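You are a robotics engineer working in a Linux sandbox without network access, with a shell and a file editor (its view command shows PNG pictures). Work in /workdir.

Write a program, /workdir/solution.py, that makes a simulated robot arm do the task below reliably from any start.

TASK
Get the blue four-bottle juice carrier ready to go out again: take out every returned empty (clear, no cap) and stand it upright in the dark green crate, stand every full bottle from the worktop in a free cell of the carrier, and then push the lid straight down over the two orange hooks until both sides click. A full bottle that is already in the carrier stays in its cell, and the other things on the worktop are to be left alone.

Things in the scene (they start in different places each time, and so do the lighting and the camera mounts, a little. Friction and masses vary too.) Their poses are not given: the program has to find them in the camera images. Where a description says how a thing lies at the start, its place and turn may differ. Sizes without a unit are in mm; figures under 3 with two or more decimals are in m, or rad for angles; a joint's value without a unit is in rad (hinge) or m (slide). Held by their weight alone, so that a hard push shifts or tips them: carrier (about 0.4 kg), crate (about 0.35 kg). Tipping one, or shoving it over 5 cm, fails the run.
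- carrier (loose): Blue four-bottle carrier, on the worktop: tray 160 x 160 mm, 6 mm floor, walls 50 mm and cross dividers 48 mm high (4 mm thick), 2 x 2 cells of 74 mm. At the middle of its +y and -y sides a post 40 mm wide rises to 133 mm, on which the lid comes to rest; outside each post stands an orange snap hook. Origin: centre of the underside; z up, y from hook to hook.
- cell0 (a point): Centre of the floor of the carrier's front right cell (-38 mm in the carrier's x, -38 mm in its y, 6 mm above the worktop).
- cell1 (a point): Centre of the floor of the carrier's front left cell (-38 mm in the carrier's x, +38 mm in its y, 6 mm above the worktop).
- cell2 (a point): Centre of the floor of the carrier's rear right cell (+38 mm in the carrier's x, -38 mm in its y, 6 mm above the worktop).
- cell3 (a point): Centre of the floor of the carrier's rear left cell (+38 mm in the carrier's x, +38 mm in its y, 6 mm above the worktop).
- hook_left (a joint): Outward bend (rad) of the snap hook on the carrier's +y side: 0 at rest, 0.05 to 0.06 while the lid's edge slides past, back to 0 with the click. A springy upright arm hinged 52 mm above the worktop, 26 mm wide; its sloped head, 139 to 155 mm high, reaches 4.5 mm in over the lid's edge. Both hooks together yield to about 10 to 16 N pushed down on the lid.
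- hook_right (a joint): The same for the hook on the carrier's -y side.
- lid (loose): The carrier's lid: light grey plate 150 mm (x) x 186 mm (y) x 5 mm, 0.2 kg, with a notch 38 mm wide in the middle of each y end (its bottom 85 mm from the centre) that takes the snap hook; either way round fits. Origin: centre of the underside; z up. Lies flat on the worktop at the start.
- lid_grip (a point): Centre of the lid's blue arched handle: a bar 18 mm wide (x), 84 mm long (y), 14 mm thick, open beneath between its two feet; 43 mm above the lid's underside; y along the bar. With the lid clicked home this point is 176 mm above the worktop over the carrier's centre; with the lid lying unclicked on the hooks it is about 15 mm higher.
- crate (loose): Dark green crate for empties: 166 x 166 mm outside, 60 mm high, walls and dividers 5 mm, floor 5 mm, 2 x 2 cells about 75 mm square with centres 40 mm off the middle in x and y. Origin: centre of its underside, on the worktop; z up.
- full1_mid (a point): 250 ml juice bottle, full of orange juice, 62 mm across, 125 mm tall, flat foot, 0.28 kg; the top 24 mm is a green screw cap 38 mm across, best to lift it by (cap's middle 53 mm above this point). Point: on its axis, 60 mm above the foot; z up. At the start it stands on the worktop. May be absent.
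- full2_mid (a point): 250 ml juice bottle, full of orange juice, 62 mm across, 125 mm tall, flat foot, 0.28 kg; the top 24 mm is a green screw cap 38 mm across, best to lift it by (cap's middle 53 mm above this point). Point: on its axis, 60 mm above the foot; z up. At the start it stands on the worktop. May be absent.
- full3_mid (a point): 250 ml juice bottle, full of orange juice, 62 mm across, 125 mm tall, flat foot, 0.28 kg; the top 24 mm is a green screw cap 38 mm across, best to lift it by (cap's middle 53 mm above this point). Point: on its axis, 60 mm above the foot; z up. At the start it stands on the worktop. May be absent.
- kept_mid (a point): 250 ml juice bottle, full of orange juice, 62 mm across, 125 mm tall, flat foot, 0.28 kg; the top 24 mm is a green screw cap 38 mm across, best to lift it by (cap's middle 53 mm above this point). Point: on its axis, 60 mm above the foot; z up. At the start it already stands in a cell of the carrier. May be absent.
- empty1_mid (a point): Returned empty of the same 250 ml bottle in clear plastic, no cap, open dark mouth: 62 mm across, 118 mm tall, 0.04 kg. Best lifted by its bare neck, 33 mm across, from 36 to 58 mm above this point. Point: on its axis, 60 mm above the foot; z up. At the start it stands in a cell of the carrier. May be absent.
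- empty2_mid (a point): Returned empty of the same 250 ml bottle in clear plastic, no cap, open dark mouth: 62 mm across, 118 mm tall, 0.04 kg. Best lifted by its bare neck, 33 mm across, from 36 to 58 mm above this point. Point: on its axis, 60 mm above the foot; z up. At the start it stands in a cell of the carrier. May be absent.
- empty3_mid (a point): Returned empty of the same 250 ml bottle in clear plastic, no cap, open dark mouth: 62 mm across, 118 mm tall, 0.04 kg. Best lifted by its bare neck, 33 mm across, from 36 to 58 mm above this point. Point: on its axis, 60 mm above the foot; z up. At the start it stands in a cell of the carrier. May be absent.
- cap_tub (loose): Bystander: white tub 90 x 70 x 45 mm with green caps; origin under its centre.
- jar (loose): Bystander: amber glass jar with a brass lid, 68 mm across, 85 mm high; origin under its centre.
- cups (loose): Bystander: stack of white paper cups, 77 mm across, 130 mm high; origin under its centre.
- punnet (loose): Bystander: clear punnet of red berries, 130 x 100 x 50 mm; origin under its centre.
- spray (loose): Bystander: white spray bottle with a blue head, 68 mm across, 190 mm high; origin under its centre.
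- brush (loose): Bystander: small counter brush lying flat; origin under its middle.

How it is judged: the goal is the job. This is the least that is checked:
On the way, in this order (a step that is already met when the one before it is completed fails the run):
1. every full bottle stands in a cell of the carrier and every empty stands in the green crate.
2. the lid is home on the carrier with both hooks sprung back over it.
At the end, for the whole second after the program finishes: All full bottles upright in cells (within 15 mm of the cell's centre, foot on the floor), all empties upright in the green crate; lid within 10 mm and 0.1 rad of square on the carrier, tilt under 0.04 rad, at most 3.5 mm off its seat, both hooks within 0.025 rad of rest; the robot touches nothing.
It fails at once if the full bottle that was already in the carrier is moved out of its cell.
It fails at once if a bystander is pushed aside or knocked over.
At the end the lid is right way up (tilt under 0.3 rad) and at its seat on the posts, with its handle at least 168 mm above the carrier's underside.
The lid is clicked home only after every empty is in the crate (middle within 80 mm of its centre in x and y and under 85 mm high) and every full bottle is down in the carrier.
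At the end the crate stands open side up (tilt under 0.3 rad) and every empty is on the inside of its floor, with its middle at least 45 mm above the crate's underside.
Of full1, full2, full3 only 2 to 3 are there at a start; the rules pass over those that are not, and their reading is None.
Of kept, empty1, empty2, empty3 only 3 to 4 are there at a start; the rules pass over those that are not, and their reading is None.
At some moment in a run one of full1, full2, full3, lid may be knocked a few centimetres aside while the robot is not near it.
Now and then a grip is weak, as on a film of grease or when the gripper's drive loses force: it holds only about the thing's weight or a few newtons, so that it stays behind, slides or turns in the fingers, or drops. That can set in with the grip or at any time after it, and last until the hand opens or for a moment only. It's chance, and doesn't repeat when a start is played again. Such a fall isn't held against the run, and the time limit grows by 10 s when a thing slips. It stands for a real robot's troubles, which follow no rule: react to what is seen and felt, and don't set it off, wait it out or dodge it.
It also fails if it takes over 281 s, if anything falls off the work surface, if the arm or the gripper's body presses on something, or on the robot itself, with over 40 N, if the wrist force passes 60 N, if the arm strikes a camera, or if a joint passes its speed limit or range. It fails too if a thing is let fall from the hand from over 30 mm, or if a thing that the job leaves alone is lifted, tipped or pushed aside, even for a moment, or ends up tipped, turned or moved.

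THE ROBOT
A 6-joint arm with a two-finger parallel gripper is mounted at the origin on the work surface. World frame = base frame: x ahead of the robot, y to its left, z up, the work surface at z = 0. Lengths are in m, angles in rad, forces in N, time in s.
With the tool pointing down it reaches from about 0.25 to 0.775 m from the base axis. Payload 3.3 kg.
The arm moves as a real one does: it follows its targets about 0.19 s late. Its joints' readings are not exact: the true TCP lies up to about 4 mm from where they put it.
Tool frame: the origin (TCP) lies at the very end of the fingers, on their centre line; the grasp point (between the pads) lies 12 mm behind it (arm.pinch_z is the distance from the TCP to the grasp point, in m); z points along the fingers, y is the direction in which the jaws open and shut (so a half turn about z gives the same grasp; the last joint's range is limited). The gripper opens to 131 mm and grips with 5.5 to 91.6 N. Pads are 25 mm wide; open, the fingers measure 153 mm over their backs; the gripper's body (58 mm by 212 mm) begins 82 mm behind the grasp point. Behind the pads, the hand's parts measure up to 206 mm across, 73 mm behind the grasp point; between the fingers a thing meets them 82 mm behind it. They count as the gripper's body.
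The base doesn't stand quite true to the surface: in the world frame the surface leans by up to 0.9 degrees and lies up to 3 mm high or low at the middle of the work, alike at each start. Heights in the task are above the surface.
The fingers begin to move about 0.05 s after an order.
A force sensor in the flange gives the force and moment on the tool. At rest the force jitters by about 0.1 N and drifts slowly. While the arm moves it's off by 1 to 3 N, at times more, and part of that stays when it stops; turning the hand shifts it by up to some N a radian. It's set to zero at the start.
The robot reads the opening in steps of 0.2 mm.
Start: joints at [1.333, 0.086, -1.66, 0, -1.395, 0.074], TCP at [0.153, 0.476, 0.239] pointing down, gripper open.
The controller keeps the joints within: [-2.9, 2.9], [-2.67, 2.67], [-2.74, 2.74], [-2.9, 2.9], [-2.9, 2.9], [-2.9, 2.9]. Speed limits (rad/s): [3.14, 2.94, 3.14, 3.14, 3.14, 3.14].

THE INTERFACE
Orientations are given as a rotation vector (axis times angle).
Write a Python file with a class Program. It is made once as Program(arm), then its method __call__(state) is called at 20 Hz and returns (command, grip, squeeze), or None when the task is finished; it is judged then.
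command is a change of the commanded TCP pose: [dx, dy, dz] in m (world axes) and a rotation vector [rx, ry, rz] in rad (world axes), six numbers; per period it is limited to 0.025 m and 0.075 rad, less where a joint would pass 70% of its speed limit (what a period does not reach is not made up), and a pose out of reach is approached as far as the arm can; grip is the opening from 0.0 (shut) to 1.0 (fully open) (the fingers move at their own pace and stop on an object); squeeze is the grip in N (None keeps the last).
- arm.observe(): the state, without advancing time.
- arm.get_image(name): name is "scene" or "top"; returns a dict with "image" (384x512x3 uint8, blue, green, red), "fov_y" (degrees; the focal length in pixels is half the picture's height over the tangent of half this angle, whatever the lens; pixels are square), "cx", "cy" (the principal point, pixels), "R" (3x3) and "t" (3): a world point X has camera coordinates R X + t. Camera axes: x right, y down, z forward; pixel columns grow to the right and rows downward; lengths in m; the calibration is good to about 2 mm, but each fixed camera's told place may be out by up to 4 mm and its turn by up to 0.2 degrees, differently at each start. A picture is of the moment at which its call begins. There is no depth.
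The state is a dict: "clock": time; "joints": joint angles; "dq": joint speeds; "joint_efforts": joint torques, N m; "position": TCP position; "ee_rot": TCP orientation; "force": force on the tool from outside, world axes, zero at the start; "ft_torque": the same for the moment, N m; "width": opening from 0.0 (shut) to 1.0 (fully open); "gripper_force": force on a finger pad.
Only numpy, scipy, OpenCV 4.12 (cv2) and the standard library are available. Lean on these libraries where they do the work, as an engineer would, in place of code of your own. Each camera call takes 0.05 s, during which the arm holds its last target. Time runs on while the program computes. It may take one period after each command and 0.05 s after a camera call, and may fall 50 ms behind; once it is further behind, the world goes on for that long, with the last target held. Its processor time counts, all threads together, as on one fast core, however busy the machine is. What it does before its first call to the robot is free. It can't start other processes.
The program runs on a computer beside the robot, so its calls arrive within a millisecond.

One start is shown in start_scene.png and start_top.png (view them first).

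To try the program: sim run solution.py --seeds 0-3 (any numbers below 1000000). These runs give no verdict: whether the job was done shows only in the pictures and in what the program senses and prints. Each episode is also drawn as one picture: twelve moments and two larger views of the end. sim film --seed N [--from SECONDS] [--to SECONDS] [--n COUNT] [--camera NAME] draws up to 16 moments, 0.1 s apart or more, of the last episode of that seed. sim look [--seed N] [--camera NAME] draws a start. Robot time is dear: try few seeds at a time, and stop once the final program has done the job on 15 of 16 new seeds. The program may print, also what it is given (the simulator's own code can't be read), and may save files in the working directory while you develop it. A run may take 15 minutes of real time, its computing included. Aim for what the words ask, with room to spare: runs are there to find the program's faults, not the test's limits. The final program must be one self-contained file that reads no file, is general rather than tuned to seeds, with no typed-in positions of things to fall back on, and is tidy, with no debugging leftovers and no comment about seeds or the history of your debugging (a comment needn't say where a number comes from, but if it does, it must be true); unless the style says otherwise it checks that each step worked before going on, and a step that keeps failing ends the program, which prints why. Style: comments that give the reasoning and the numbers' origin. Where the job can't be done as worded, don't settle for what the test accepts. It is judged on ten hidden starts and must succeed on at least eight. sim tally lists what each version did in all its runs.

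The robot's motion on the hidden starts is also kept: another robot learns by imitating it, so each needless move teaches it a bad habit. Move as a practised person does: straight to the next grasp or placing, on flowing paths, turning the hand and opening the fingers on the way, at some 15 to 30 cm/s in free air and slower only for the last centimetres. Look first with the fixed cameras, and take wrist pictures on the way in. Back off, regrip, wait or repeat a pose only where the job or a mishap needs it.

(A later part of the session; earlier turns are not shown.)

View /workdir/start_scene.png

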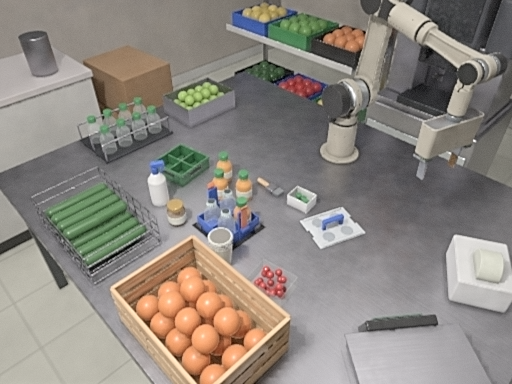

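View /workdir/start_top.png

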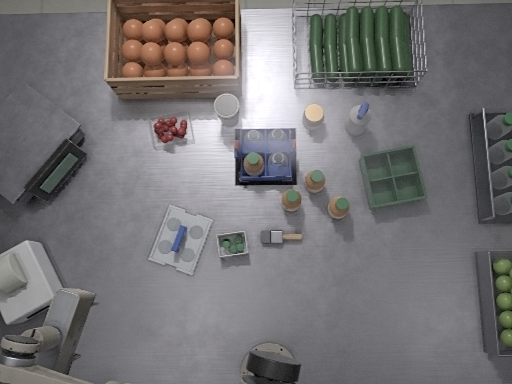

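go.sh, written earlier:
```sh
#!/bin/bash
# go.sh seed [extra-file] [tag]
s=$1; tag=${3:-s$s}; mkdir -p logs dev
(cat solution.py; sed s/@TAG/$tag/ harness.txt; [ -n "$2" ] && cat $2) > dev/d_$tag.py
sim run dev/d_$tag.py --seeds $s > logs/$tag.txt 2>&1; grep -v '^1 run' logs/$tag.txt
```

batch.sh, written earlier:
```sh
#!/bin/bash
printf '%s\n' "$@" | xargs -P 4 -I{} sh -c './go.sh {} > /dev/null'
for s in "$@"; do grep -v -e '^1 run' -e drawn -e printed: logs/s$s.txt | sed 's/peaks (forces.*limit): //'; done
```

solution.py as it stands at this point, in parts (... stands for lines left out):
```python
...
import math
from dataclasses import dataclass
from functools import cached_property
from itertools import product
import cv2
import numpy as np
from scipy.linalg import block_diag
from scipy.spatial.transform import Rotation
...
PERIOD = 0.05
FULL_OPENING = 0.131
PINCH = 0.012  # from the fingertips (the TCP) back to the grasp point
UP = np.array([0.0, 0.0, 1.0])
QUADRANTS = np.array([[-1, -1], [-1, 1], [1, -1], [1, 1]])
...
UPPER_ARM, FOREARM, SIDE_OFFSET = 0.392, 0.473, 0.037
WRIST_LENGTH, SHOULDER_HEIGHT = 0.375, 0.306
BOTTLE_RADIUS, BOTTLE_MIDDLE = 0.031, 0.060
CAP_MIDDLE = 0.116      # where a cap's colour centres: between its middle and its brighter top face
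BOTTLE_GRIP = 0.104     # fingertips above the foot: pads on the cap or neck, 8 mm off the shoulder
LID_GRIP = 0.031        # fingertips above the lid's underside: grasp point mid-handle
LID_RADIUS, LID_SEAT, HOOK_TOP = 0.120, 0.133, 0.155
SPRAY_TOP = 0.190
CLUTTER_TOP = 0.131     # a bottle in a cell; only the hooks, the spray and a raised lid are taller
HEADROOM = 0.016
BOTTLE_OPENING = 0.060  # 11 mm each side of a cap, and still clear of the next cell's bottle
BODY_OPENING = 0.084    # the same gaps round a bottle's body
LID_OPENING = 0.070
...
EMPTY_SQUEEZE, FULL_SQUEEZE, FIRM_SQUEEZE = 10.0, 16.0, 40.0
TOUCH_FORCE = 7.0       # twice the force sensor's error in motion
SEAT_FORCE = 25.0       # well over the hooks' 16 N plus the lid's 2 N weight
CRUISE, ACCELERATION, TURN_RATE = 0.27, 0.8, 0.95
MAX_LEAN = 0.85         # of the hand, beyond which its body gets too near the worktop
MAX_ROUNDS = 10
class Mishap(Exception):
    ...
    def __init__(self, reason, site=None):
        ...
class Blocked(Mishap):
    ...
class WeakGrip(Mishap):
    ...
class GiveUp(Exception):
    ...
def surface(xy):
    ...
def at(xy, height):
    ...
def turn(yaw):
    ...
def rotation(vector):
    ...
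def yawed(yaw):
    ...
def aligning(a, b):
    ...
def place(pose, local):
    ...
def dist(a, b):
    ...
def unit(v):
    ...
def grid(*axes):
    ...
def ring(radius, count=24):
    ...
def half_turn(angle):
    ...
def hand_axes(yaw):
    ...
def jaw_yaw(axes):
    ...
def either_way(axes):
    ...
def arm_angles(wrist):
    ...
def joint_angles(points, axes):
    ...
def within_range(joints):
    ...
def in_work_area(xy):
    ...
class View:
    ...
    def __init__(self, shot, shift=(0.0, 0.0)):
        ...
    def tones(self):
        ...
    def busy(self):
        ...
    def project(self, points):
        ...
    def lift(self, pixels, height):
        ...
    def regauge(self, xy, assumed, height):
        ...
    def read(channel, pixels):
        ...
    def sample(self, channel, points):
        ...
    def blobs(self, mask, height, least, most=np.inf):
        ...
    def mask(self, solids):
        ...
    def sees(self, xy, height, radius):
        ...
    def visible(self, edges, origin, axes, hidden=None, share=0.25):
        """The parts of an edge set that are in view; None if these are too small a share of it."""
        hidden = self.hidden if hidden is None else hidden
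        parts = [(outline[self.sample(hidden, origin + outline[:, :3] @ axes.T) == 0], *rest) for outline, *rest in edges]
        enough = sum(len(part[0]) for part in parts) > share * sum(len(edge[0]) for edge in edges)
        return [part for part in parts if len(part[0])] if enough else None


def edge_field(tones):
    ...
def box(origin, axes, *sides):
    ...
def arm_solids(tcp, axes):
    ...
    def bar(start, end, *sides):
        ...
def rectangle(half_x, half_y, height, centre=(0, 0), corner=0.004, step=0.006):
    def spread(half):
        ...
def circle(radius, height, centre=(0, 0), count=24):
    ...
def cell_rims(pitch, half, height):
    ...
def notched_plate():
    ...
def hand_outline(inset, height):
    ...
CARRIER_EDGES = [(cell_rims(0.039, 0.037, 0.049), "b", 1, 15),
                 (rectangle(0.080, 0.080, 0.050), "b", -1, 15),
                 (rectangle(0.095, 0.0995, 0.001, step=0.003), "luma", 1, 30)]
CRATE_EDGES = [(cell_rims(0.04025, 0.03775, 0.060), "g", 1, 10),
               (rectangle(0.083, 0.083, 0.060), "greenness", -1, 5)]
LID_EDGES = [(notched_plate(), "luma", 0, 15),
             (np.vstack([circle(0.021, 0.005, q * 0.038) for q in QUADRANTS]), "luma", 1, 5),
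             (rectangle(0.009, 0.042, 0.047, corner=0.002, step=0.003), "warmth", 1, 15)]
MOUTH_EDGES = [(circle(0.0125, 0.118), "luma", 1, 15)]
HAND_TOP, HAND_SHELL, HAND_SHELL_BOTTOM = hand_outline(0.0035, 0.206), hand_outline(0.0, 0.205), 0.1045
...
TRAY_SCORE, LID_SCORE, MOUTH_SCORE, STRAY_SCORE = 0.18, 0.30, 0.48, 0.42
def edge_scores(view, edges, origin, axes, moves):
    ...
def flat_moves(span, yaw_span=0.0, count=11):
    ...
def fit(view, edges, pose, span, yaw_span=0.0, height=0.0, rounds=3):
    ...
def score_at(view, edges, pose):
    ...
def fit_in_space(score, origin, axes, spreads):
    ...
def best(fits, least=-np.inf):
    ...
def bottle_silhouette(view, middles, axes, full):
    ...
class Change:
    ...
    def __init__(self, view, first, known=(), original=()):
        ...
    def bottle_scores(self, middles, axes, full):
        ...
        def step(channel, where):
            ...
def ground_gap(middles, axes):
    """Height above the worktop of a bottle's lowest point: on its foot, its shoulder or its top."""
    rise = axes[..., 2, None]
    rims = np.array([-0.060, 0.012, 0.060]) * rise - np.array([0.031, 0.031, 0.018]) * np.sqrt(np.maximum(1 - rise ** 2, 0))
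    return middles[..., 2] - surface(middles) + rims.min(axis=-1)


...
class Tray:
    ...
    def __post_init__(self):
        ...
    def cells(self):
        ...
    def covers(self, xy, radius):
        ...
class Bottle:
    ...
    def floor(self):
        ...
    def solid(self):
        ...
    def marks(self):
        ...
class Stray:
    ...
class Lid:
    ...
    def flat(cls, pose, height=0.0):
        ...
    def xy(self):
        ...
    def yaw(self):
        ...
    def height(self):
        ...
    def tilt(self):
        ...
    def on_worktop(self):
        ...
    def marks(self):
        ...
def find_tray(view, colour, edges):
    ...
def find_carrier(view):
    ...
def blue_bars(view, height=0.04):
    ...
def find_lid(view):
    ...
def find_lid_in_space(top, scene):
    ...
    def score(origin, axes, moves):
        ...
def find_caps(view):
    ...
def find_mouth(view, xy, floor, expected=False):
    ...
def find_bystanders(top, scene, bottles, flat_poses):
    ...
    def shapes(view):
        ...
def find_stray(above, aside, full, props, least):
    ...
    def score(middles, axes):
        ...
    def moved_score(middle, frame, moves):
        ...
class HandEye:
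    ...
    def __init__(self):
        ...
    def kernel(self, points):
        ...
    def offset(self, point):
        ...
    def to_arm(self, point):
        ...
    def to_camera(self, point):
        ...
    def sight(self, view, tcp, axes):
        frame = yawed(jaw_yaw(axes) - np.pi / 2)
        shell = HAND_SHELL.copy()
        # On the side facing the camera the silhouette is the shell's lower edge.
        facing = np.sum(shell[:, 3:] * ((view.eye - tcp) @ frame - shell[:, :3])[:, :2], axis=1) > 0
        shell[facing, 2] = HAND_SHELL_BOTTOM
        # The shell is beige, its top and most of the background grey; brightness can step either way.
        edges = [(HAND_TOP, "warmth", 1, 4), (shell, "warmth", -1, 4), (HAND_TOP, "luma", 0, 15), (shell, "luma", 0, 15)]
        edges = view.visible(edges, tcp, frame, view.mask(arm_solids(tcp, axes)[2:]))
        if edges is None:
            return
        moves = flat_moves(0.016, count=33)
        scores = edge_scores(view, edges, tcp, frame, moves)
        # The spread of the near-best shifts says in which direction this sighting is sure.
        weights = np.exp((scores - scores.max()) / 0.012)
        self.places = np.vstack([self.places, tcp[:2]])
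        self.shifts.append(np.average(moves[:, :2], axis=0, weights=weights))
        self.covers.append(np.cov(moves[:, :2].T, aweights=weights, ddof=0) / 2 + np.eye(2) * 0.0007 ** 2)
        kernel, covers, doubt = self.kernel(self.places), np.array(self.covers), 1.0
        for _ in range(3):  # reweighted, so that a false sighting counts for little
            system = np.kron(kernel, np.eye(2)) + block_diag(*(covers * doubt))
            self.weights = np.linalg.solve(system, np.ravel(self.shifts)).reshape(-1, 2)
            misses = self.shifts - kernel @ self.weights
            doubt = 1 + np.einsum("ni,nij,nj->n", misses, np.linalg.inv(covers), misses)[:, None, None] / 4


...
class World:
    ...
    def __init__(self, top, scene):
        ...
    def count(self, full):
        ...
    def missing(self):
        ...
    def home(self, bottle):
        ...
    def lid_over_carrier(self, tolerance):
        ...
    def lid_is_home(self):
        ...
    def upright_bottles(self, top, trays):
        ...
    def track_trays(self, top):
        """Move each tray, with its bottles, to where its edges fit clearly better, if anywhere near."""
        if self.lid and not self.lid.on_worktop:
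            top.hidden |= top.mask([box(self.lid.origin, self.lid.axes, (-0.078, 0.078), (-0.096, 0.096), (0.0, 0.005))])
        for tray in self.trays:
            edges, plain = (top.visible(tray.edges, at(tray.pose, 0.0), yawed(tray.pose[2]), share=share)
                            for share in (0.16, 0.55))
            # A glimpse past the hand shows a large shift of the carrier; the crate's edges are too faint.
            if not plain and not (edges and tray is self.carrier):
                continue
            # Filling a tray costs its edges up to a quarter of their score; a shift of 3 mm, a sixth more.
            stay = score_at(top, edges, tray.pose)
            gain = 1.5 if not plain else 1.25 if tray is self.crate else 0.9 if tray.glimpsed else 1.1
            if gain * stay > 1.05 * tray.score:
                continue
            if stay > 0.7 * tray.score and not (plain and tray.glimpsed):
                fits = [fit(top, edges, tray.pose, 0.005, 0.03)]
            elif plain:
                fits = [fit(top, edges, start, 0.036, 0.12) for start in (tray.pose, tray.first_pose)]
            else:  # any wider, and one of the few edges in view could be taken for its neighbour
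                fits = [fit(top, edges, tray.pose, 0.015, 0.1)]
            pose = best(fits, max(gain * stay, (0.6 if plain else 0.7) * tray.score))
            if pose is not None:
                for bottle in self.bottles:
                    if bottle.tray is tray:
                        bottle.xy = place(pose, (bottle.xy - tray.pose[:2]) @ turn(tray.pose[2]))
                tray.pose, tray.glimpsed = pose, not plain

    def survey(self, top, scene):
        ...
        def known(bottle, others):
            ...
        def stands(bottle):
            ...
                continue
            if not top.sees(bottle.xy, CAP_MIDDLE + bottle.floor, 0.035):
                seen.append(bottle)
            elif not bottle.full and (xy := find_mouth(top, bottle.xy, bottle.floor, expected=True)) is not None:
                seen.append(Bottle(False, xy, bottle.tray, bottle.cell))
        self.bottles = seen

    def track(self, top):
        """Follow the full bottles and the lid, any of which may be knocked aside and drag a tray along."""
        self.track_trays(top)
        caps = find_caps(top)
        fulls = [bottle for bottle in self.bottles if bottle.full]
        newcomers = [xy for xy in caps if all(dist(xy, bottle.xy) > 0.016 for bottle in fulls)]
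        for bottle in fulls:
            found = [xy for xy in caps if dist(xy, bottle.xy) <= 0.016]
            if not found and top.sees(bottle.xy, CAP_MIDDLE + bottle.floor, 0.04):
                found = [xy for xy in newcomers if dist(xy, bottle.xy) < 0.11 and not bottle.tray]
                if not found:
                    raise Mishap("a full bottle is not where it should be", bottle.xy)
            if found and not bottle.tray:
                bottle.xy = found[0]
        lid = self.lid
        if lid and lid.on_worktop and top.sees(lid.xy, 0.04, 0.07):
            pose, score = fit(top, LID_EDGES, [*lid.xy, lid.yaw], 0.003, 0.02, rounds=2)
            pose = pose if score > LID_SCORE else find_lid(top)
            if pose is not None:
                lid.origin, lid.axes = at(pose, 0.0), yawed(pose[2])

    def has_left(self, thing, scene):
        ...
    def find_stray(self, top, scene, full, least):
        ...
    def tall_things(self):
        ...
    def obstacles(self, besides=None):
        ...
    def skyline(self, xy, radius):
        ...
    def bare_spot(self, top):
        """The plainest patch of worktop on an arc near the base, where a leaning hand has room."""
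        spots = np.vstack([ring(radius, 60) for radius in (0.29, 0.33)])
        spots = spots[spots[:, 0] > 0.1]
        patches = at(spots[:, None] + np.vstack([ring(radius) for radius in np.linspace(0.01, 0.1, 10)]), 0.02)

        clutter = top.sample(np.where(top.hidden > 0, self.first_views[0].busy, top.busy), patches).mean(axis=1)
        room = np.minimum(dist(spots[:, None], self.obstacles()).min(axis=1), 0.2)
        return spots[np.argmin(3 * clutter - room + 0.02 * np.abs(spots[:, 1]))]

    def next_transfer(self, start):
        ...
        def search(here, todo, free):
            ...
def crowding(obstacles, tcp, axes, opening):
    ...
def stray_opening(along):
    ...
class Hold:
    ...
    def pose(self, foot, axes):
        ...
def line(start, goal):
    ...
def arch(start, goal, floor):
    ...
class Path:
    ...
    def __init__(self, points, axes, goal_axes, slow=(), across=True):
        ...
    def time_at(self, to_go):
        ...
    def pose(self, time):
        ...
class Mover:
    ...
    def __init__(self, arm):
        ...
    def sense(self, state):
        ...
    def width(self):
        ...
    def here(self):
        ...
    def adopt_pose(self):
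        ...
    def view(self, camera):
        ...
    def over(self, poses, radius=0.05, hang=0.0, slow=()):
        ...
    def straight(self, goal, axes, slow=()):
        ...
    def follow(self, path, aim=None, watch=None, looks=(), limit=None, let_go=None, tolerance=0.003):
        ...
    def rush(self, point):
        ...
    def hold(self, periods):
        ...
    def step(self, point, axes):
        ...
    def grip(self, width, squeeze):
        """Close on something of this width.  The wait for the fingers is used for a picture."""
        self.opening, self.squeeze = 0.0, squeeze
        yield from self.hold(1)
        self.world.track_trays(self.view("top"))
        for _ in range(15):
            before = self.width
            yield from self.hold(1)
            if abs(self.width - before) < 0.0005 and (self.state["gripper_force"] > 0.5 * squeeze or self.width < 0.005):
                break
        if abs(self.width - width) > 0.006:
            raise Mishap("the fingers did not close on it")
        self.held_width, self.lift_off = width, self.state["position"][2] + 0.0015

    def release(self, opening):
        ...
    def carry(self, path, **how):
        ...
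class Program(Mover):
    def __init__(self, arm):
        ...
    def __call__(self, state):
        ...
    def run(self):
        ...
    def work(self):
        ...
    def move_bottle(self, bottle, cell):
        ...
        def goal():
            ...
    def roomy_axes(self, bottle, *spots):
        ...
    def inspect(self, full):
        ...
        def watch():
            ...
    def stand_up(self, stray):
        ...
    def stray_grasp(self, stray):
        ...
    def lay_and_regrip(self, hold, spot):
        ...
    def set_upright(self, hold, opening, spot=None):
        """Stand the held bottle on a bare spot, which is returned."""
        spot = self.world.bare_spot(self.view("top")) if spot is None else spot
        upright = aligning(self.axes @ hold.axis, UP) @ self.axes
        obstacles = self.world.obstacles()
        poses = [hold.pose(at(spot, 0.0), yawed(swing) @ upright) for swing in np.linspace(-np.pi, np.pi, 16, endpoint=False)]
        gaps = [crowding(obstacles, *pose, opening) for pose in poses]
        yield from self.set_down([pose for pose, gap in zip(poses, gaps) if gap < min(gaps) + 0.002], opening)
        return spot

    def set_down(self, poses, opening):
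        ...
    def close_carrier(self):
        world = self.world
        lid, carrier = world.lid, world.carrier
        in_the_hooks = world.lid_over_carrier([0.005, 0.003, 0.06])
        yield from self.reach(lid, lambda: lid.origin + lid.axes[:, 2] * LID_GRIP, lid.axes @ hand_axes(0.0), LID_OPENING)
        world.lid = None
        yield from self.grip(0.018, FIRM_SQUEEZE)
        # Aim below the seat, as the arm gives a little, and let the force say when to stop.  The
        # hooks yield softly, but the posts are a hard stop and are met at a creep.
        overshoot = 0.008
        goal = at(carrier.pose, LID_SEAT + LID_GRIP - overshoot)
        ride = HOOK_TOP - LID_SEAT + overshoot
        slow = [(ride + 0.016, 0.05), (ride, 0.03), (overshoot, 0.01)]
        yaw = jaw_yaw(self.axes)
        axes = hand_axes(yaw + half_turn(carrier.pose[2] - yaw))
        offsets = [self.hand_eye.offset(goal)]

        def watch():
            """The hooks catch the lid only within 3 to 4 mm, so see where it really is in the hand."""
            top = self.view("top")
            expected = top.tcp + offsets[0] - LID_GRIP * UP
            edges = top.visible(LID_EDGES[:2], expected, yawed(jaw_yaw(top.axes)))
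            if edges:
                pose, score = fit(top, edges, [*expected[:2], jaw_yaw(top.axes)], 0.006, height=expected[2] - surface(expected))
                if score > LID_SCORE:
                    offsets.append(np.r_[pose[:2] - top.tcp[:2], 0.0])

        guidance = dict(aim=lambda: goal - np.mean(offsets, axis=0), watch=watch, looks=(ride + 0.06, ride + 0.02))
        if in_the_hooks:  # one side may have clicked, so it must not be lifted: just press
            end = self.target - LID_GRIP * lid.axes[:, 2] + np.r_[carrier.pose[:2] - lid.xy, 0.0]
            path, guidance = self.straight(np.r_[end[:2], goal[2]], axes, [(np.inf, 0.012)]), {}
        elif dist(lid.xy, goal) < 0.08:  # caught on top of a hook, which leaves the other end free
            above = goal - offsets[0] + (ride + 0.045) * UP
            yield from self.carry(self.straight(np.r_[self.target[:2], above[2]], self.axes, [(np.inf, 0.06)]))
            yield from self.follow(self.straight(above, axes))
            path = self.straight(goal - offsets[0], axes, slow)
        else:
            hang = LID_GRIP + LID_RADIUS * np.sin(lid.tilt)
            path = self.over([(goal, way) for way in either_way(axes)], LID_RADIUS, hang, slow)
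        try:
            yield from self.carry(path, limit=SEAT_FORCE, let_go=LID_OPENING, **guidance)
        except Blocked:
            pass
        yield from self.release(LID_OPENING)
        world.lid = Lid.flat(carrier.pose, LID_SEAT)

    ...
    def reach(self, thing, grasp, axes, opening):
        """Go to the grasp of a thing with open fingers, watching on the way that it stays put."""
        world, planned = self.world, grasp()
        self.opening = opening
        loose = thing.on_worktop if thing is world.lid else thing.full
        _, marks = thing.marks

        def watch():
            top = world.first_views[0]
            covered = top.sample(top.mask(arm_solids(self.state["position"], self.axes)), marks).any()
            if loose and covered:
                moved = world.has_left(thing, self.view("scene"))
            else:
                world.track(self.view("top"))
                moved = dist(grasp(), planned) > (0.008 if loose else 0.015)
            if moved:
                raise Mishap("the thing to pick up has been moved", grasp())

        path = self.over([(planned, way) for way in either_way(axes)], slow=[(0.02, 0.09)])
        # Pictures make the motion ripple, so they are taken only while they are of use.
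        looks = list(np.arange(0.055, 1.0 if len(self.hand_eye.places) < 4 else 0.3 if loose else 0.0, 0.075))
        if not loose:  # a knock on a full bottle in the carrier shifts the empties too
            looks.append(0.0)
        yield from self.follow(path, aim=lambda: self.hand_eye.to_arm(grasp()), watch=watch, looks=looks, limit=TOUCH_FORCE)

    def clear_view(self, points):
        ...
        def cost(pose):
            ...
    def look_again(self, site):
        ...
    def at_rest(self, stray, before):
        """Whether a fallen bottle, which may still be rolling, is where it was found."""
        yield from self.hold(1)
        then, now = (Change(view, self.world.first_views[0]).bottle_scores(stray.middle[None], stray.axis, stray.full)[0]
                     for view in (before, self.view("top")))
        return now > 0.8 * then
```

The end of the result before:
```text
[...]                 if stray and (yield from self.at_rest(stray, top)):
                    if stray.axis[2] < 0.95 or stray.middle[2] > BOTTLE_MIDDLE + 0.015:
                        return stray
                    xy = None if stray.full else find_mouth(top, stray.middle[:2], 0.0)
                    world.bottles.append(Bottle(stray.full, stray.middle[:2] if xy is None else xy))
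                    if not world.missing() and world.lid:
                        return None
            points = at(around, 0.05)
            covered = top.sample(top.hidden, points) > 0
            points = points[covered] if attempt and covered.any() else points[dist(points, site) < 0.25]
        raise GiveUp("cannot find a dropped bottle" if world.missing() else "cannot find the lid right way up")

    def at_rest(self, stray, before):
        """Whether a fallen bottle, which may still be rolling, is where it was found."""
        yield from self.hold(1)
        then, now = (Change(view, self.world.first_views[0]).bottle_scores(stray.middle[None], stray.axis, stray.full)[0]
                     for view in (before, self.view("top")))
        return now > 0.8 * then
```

```bash
cd /workdir && cp solution.py v3.py && cat ed.py && cat > e99.py <<'EOF'
from ed import edit
edit([
("""        parts = [(outline[self.sample(hidden, origin + outline[:, :3] @ axes.T) == 0], *rest) for outline, *rest in edges]
""",
"""        parts = [(outline[self.sample(hidden, origin + outline[:, :3] @ axes.T) == 0], *rest)
                 for outline, *rest in edges]
"""),
("""    rims = np.array([-0.060, 0.012, 0.060]) * rise - np.array([0.031, 0.031, 0.018]) * np.sqrt(np.maximum(1 - rise ** 2, 0))
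""",
"""    run = np.sqrt(np.maximum(1 - rise ** 2, 0))
    rims = np.array([-0.060, 0.012, 0.060]) * rise - np.array([0.031, 0.031, 0.018]) * run
"""),
("""        edges = [(HAND_TOP, "warmth", 1, 4), (shell, "warmth", -1, 4), (HAND_TOP, "luma", 0, 15), (shell, "luma", 0, 15)]
""",
"""        edges = [(HAND_TOP, "warmth", 1, 4), (shell, "warmth", -1, 4),
                 (HAND_TOP, "luma", 0, 15), (shell, "luma", 0, 15)]
"""),
("""            top.hidden |= top.mask([box(self.lid.origin, self.lid.axes, (-0.078, 0.078), (-0.096, 0.096), (0.0, 0.005))])
""",
"""            plate = box(self.lid.origin, self.lid.axes, (-0.078, 0.078), (-0.096, 0.096), (0.0, 0.005))
            top.hidden |= top.mask([plate])
"""),
("""            if abs(self.width - before) < 0.0005 and (self.state["gripper_force"] > 0.5 * squeeze or self.width < 0.005):
""",
"""            stopped = abs(self.width - before) < 0.0005
            if stopped and (self.state["gripper_force"] > 0.5 * squeeze or self.width < 0.005):
"""),
("""        poses = [hold.pose(at(spot, 0.0), yawed(swing) @ upright) for swing in np.linspace(-np.pi, np.pi, 16, endpoint=False)]
""",
"""        swings = np.linspace(-np.pi, np.pi, 16, endpoint=False)
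        poses = [hold.pose(at(spot, 0.0), yawed(swing) @ upright) for swing in swings]
"""),
("""        yield from self.reach(lid, lambda: lid.origin + lid.axes[:, 2] * LID_GRIP, lid.axes @ hand_axes(0.0), LID_OPENING)
""",
"""        yield from self.reach(lid, lambda: lid.origin + lid.axes[:, 2] * LID_GRIP,
                              lid.axes @ hand_axes(0.0), LID_OPENING)
"""),
("""                pose, score = fit(top, edges, [*expected[:2], jaw_yaw(top.axes)], 0.006, height=expected[2] - surface(expected))
""",
"""                height = expected[2] - surface(expected)
                pose, score = fit(top, edges, [*expected[:2], jaw_yaw(top.axes)], 0.006, height=height)
"""),
("""        yield from self.follow(path, aim=lambda: self.hand_eye.to_arm(grasp()), watch=watch, looks=looks, limit=TOUCH_FORCE)
""",
"""        yield from self.follow(path, aim=lambda: self.hand_eye.to_arm(grasp()), watch=watch, looks=looks,
                               limit=TOUCH_FORCE)
"""),
("""        then, now = (Change(view, self.world.first_views[0]).bottle_scores(stray.middle[None], stray.axis, stray.full)[0]
""",
"""        first = self.world.first_views[0]
        then, now = (Change(view, first).bottle_scores(stray.middle[None], stray.axis, stray.full)[0]
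"""),
("""for radius in np.linspace(0.01, 0.1, 10)]), 0.02)

""",
"""for radius in np.linspace(0.01, 0.1, 10)]), 0.02)
"""),
("""            found = [xy for xy in caps if dist(xy, bottle.xy) <= 0.016]
""",
"""            # One in a cell is placed only to within its play, and caps are located as if on the worktop.
            found = [xy for xy in caps if dist(xy, bottle.xy) <= (0.025 if bottle.tray else 0.016)]
"""),
("""        newcomers = [xy for xy in caps if all(dist(xy, bottle.xy) > 0.016 for bottle in fulls)]
""",
"""        newcomers = [xy for xy in caps if all(dist(xy, bottle.xy) > (0.025 if bottle.tray else 0.016) for bottle in fulls)]
"""),
])
EOF
python3 e99.py; grep -n "def track(self" -A22 solution.py
```

```text
def edit(pairs,path='solution.py'):
    s=open(path).read()
    for a,b in pairs:
        assert s.count(a)==1,(s.count(a),a)
        s=s.replace(a,b)
    open(path,'w').write(s)
def between(a,b,new,path='solution.py'):
    s=open(path).read(); assert s.count(a)==1,(s.count(a),a); i=s.index(a); j=s.index(b,i)
    open(path,'w').write(s[:i]+new+s[j:])
912:    def track(self, top):
913-        """Follow the full bottles and the lid, any of which may be knocked aside and drag a tray along."""
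914-        self.track_trays(top)
915-        caps = find_caps(top)
916-        fulls = [bottle for bottle in self.bottles if bottle.full]
917-        newcomers = [xy for xy in caps if all(dist(xy, bottle.xy) > (0.025 if bottle.tray else 0.016) for bottle in fulls)]
918-        for bottle in fulls:
919-            # One in a cell is placed only to within its play, and caps are located as if on the worktop.
920-            found = [xy for xy in caps if dist(xy, bottle.xy) <= (0.025 if bottle.tray else 0.016)]
921-            if not found and top.sees(bottle.xy, CAP_MIDDLE + bottle.floor, 0.04):
922-                found = [xy for xy in newcomers if dist(xy, bottle.xy) < 0.11 and not bottle.tray]
923-                if not found:
924-                    raise Mishap("a full bottle is not where it should be", bottle.xy)
925-            if found and not bottle.tray:
926-                bottle.xy = found[0]
927-        lid = self.lid
928-        if lid and lid.on_worktop and top.sees(lid.xy, 0.04, 0.07):
929-            pose, score = fit(top, LID_EDGES, [*lid.xy, lid.yaw], 0.003, 0.02, rounds=2)
930-            pose = pose if score > LID_SCORE else find_lid(top)
931-            if pose is not None:
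932-                lid.origin, lid.axes = at(pose, 0.0), yawed(pose[2])
933-
934-    def has_left(self, thing, scene):
```

```bash
cd /workdir && cat > e100.py <<'EOF'
from ed import edit
edit([
("""            # One in a cell is placed only to within its play, and caps are located as if on the worktop.
            found = [xy for xy in caps if dist(xy, bottle.xy) <= (0.025 if bottle.tray else 0.016)]
""","""            found = [xy for xy in caps if dist(xy, bottle.xy) <= 0.016]
"""),
("(0.025 if bottle.tray else 0.016) for","0.016 for"),
])
EOF
python3 e100.py; awk 'length>120{print FNR": "$0}' solution.py; python3 -c "import ast;ast.parse(open('solution.py').read())"; time sim run solution.py --seeds 100-103
```

```text
seed 100: ran (37.07 s, 0.32 s of it while the program computed)
  peaks (forces smoothed over 0.04 s; joint_speed as a share of its limit): {'wrist_N': 25.68, 'joint_speed': 0.27}
  printed:
    done: the bottles are exchanged and the lid is seen to be home
seed 101: ran (96.32 s, 2.27 s of it while the program computed)
  peaks (forces smoothed over 0.04 s; joint_speed as a share of its limit): {'wrist_N': 33.59, 'joint_speed': 0.2}
  printed:
    giving up: too many mishaps
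seed 102: ran (127.37 s, 0.17 s of it while the program computed)
  peaks (forces smoothed over 0.04 s; joint_speed as a share of its limit): {'wrist_N': 20.28, 'joint_speed': 0.25}
  printed:
    13.4 s: the bottle caught on the cell's rim, and is set down to be gripped anew
    25.5 s: the bottle caught on the cell's rim, and is set down to be gripped anew
    37.9 s: the bottle caught on the cell's rim, and is set down to be gripped anew
    50.1 s: the bottle caught on the cell's rim, and is set down to be gripped anew
    62.5 s: the bottle caught on the cell's rim, and is set down to be gripped anew
    74.9 s: the bottle caught on the cell's rim, and is set down to be gripped anew
    87.2 s: the bottle caught on the cell's rim, and is set down to be gripped anew
    99.6 s: the bottle caught on the cell's rim, and is set down to be gripped anew
    111.9 s: the bottle caught on the cell's rim, and is set down to be gripped anew
    124.3 s: the bottle caught on the cell's rim, and is set down to be gripped anew
    giving up: too many mishaps
seed 103: ran (43.5 s, 0.3 s of it while the program computed)
  peaks (forces smoothed over 0.04 s; joint_speed as a share of its limit): {'wrist_N': 28.5, 'joint_speed': 0.25}
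  printed:
    done: the bottles are exchanged and the lid is seen to be home
seed 100 drawn, picture: /workdir/pics/film_90_100.png
seed 101 drawn, picture: /workdir/pics/film_90_101.png
seed 102 drawn, picture: /workdir/pics/film_90_102.png
seed 103 drawn, picture: /workdir/pics/film_90_103.png
4 run

real	3m7.189s
user	0m0.048s
sys	0m0.009s
```

View /workdir/pics/film_90_101.png

View /workdir/pics/film_90_102.png

```bash
cd /workdir && cat go.sh batch.sh; ls; cat harness.py 2>/dev/null; cat replay.py; cat pv.py; cat lg.py
```

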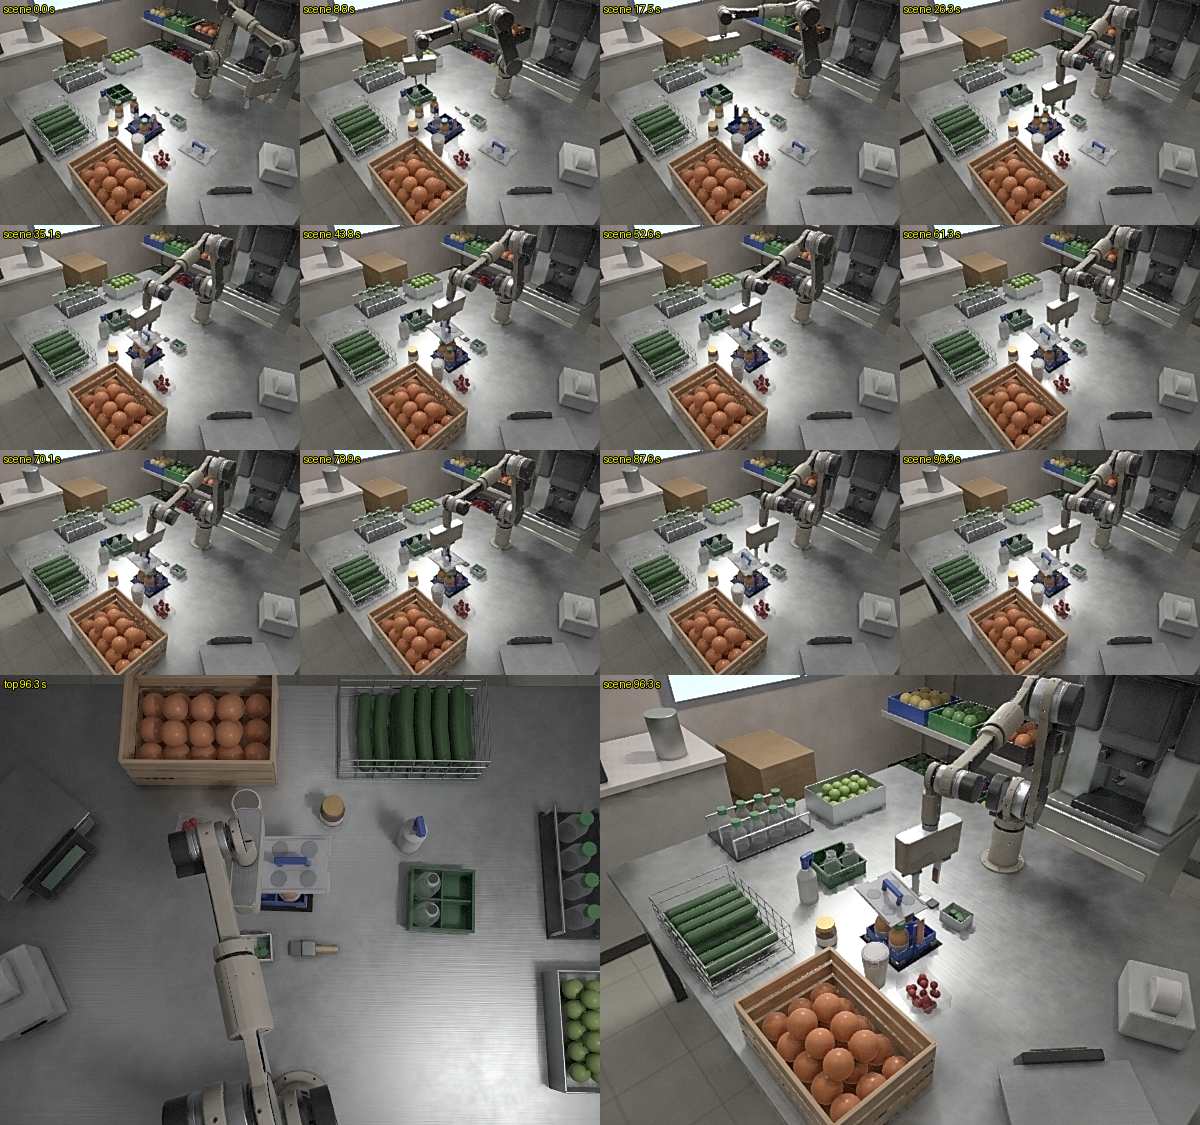

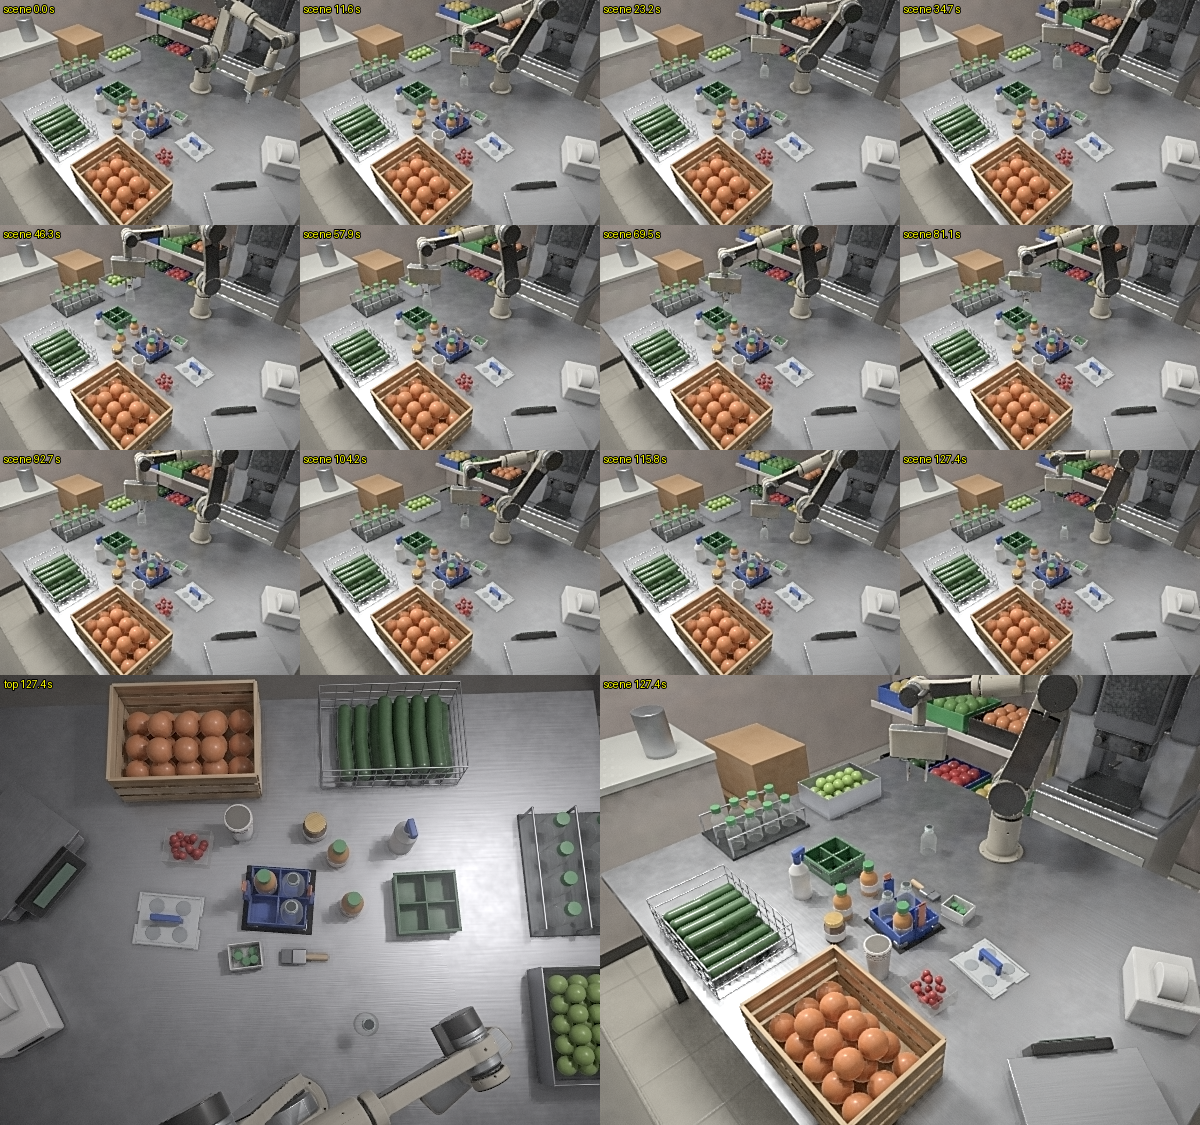

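```text
#!/bin/bash
# go.sh seed [extra-file] [tag]
s=$1; tag=${3:-s$s}; mkdir -p logs dev
(cat solution.py; sed s/@TAG/$tag/ harness.txt; [ -n "$2" ] && cat $2) > dev/d_$tag.py
sim run dev/d_$tag.py --seeds $s > logs/$tag.txt 2>&1; grep -v '^1 run' logs/$tag.txt
#!/bin/bash
printf '%s\n' "$@" | xargs -P 4 -I{} sh -c './go.sh {} > /dev/null'
for s in "$@"; do grep -v -e '^1 run' -e drawn -e printed: logs/s$s.txt | sed 's/peaks (forces.*limit): //'; done
a1.py
a2.py
a3.py
a4.py
a5.py
acc.py
batch.sh
cap.py
data
dev
drop.sh
dv.py
e100.py
e99.py
ed.py
ev.py
ex1.py
ex1.tpl
ex2.tpl
ex2_0.py
ex2_1.py
ex3.py
exp
g.png
g0.png
g1.png
g2.png
g3.png
g_scene.png
g_top.png
go.sh
h1.py
h2.py
h3.py
harness.txt
k.py
lg.py
lid.sh
logs
m_scene0.png
m_scene1.png
m_top0.png
m_top1.png
o.png
o.py
o1
o2
o3
o4
p_vision.py
pics
pv.py
replay.py
solution.py
start_scene.png
start_top.png
t1.py
t10.py
t11.py
t12.py
t13.py
t14.py
t15.py
t16.py
t17.py
t18.py
t19.py
t2.py
t20.py
t21.py
t22.py
t23.py
t24.py
t25.py
t26.py
t27.py
t3.py
t4.py
t5.py
t6.py
t7.py
t8.py
t9.py
t_scene.png
t_top.png
tilt.sh
v.py
v1.py
v2.py
v3.py
wk.py
x_drop.txt
x_lid.txt
x_rest.txt
x_tilt.txt
z.py
z1.png
z2.png
z3.png
z4.png
import pickle,sys,numpy as np, solution as S
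np.set_printoptions(precision=4,suppress=True,linewidth=200)
log,pics=pickle.load(open('logs/%s.pkl'%sys.argv[1],'rb'))
class A:
    k=0
    def observe(s): return pics[s.k][1]
    def get_image(s,n):
        assert pics[s.k][0]==n,(s.k,n); s.k+=1; return pics[s.k-1][2]
sv=S.World.survey
def f(w,*a):
    sv(w,*a); print('survey',p.state['clock'],w.missing(),w.lid and w.lid.origin,[(b.full,b.cell,b.xy) for b in w.bottles])
S.World.survey=f
tr=S.World.track_trays
def g(w,*a):
    q=w.carrier.pose.copy(); tr(w,*a)
    if (q!=w.carrier.pose).any(): print('tray',p.state['clock'],w.carrier.pose-q)
S.World.track_trays=g
p=S.Program(A())
for l in log:
    if l[0]['clock']>float(sys.argv[2]): break
    p(l[0])
from solution import *
import pickle,sys
log,pics=pickle.load(open('logs/%s.pkl'%sys.argv[1],'rb')); a,b=map(float,sys.argv[2:4])
ims=[]
for p in pics:
    if a<=p[1]['clock']<=b:
        v=View(p[2]); h=v.mask(arm_solids(p[1]['position'],rotation(p[1]['ee_rot']))); im=p[2]['image'].copy()
        if len(sys.argv)<5: im[cv2.Canny(h,1,2)>0]=(0,0,255)
        im=cv2.resize(im[50:350,60:460],None,fx=2,fy=2,interpolation=2)
        cv2.putText(im,'%.1f'%p[1]['clock'],(5,25),0,.8,(0,255,255),2); ims.append(im)
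if len(ims)>6: ims=[ims[int(i)] for i in np.linspace(0,len(ims)-1,6)]
if len(ims)%2: ims.append(ims[0]*0)
cv2.imwrite('g.png',np.vstack([np.hstack(ims[i:i+2]) for i in range(0,len(ims),2)]))
import pickle,sys,numpy as np
np.set_printoptions(precision=1,suppress=True,linewidth=200)
log,pics=pickle.load(open('logs/%s.pkl'%sys.argv[1],'rb')); a,b=map(float,sys.argv[2:4])
for st,p,o,h,cpu,e in log:
    if a<=st['clock']<=b: print('%.2f'%st['clock'],st['position']*1e3,p*1e3,st['force'],round(st['width']*131,1),round(st['gripper_force'],1),'cpu %.0f'%(cpu*1e3))
```

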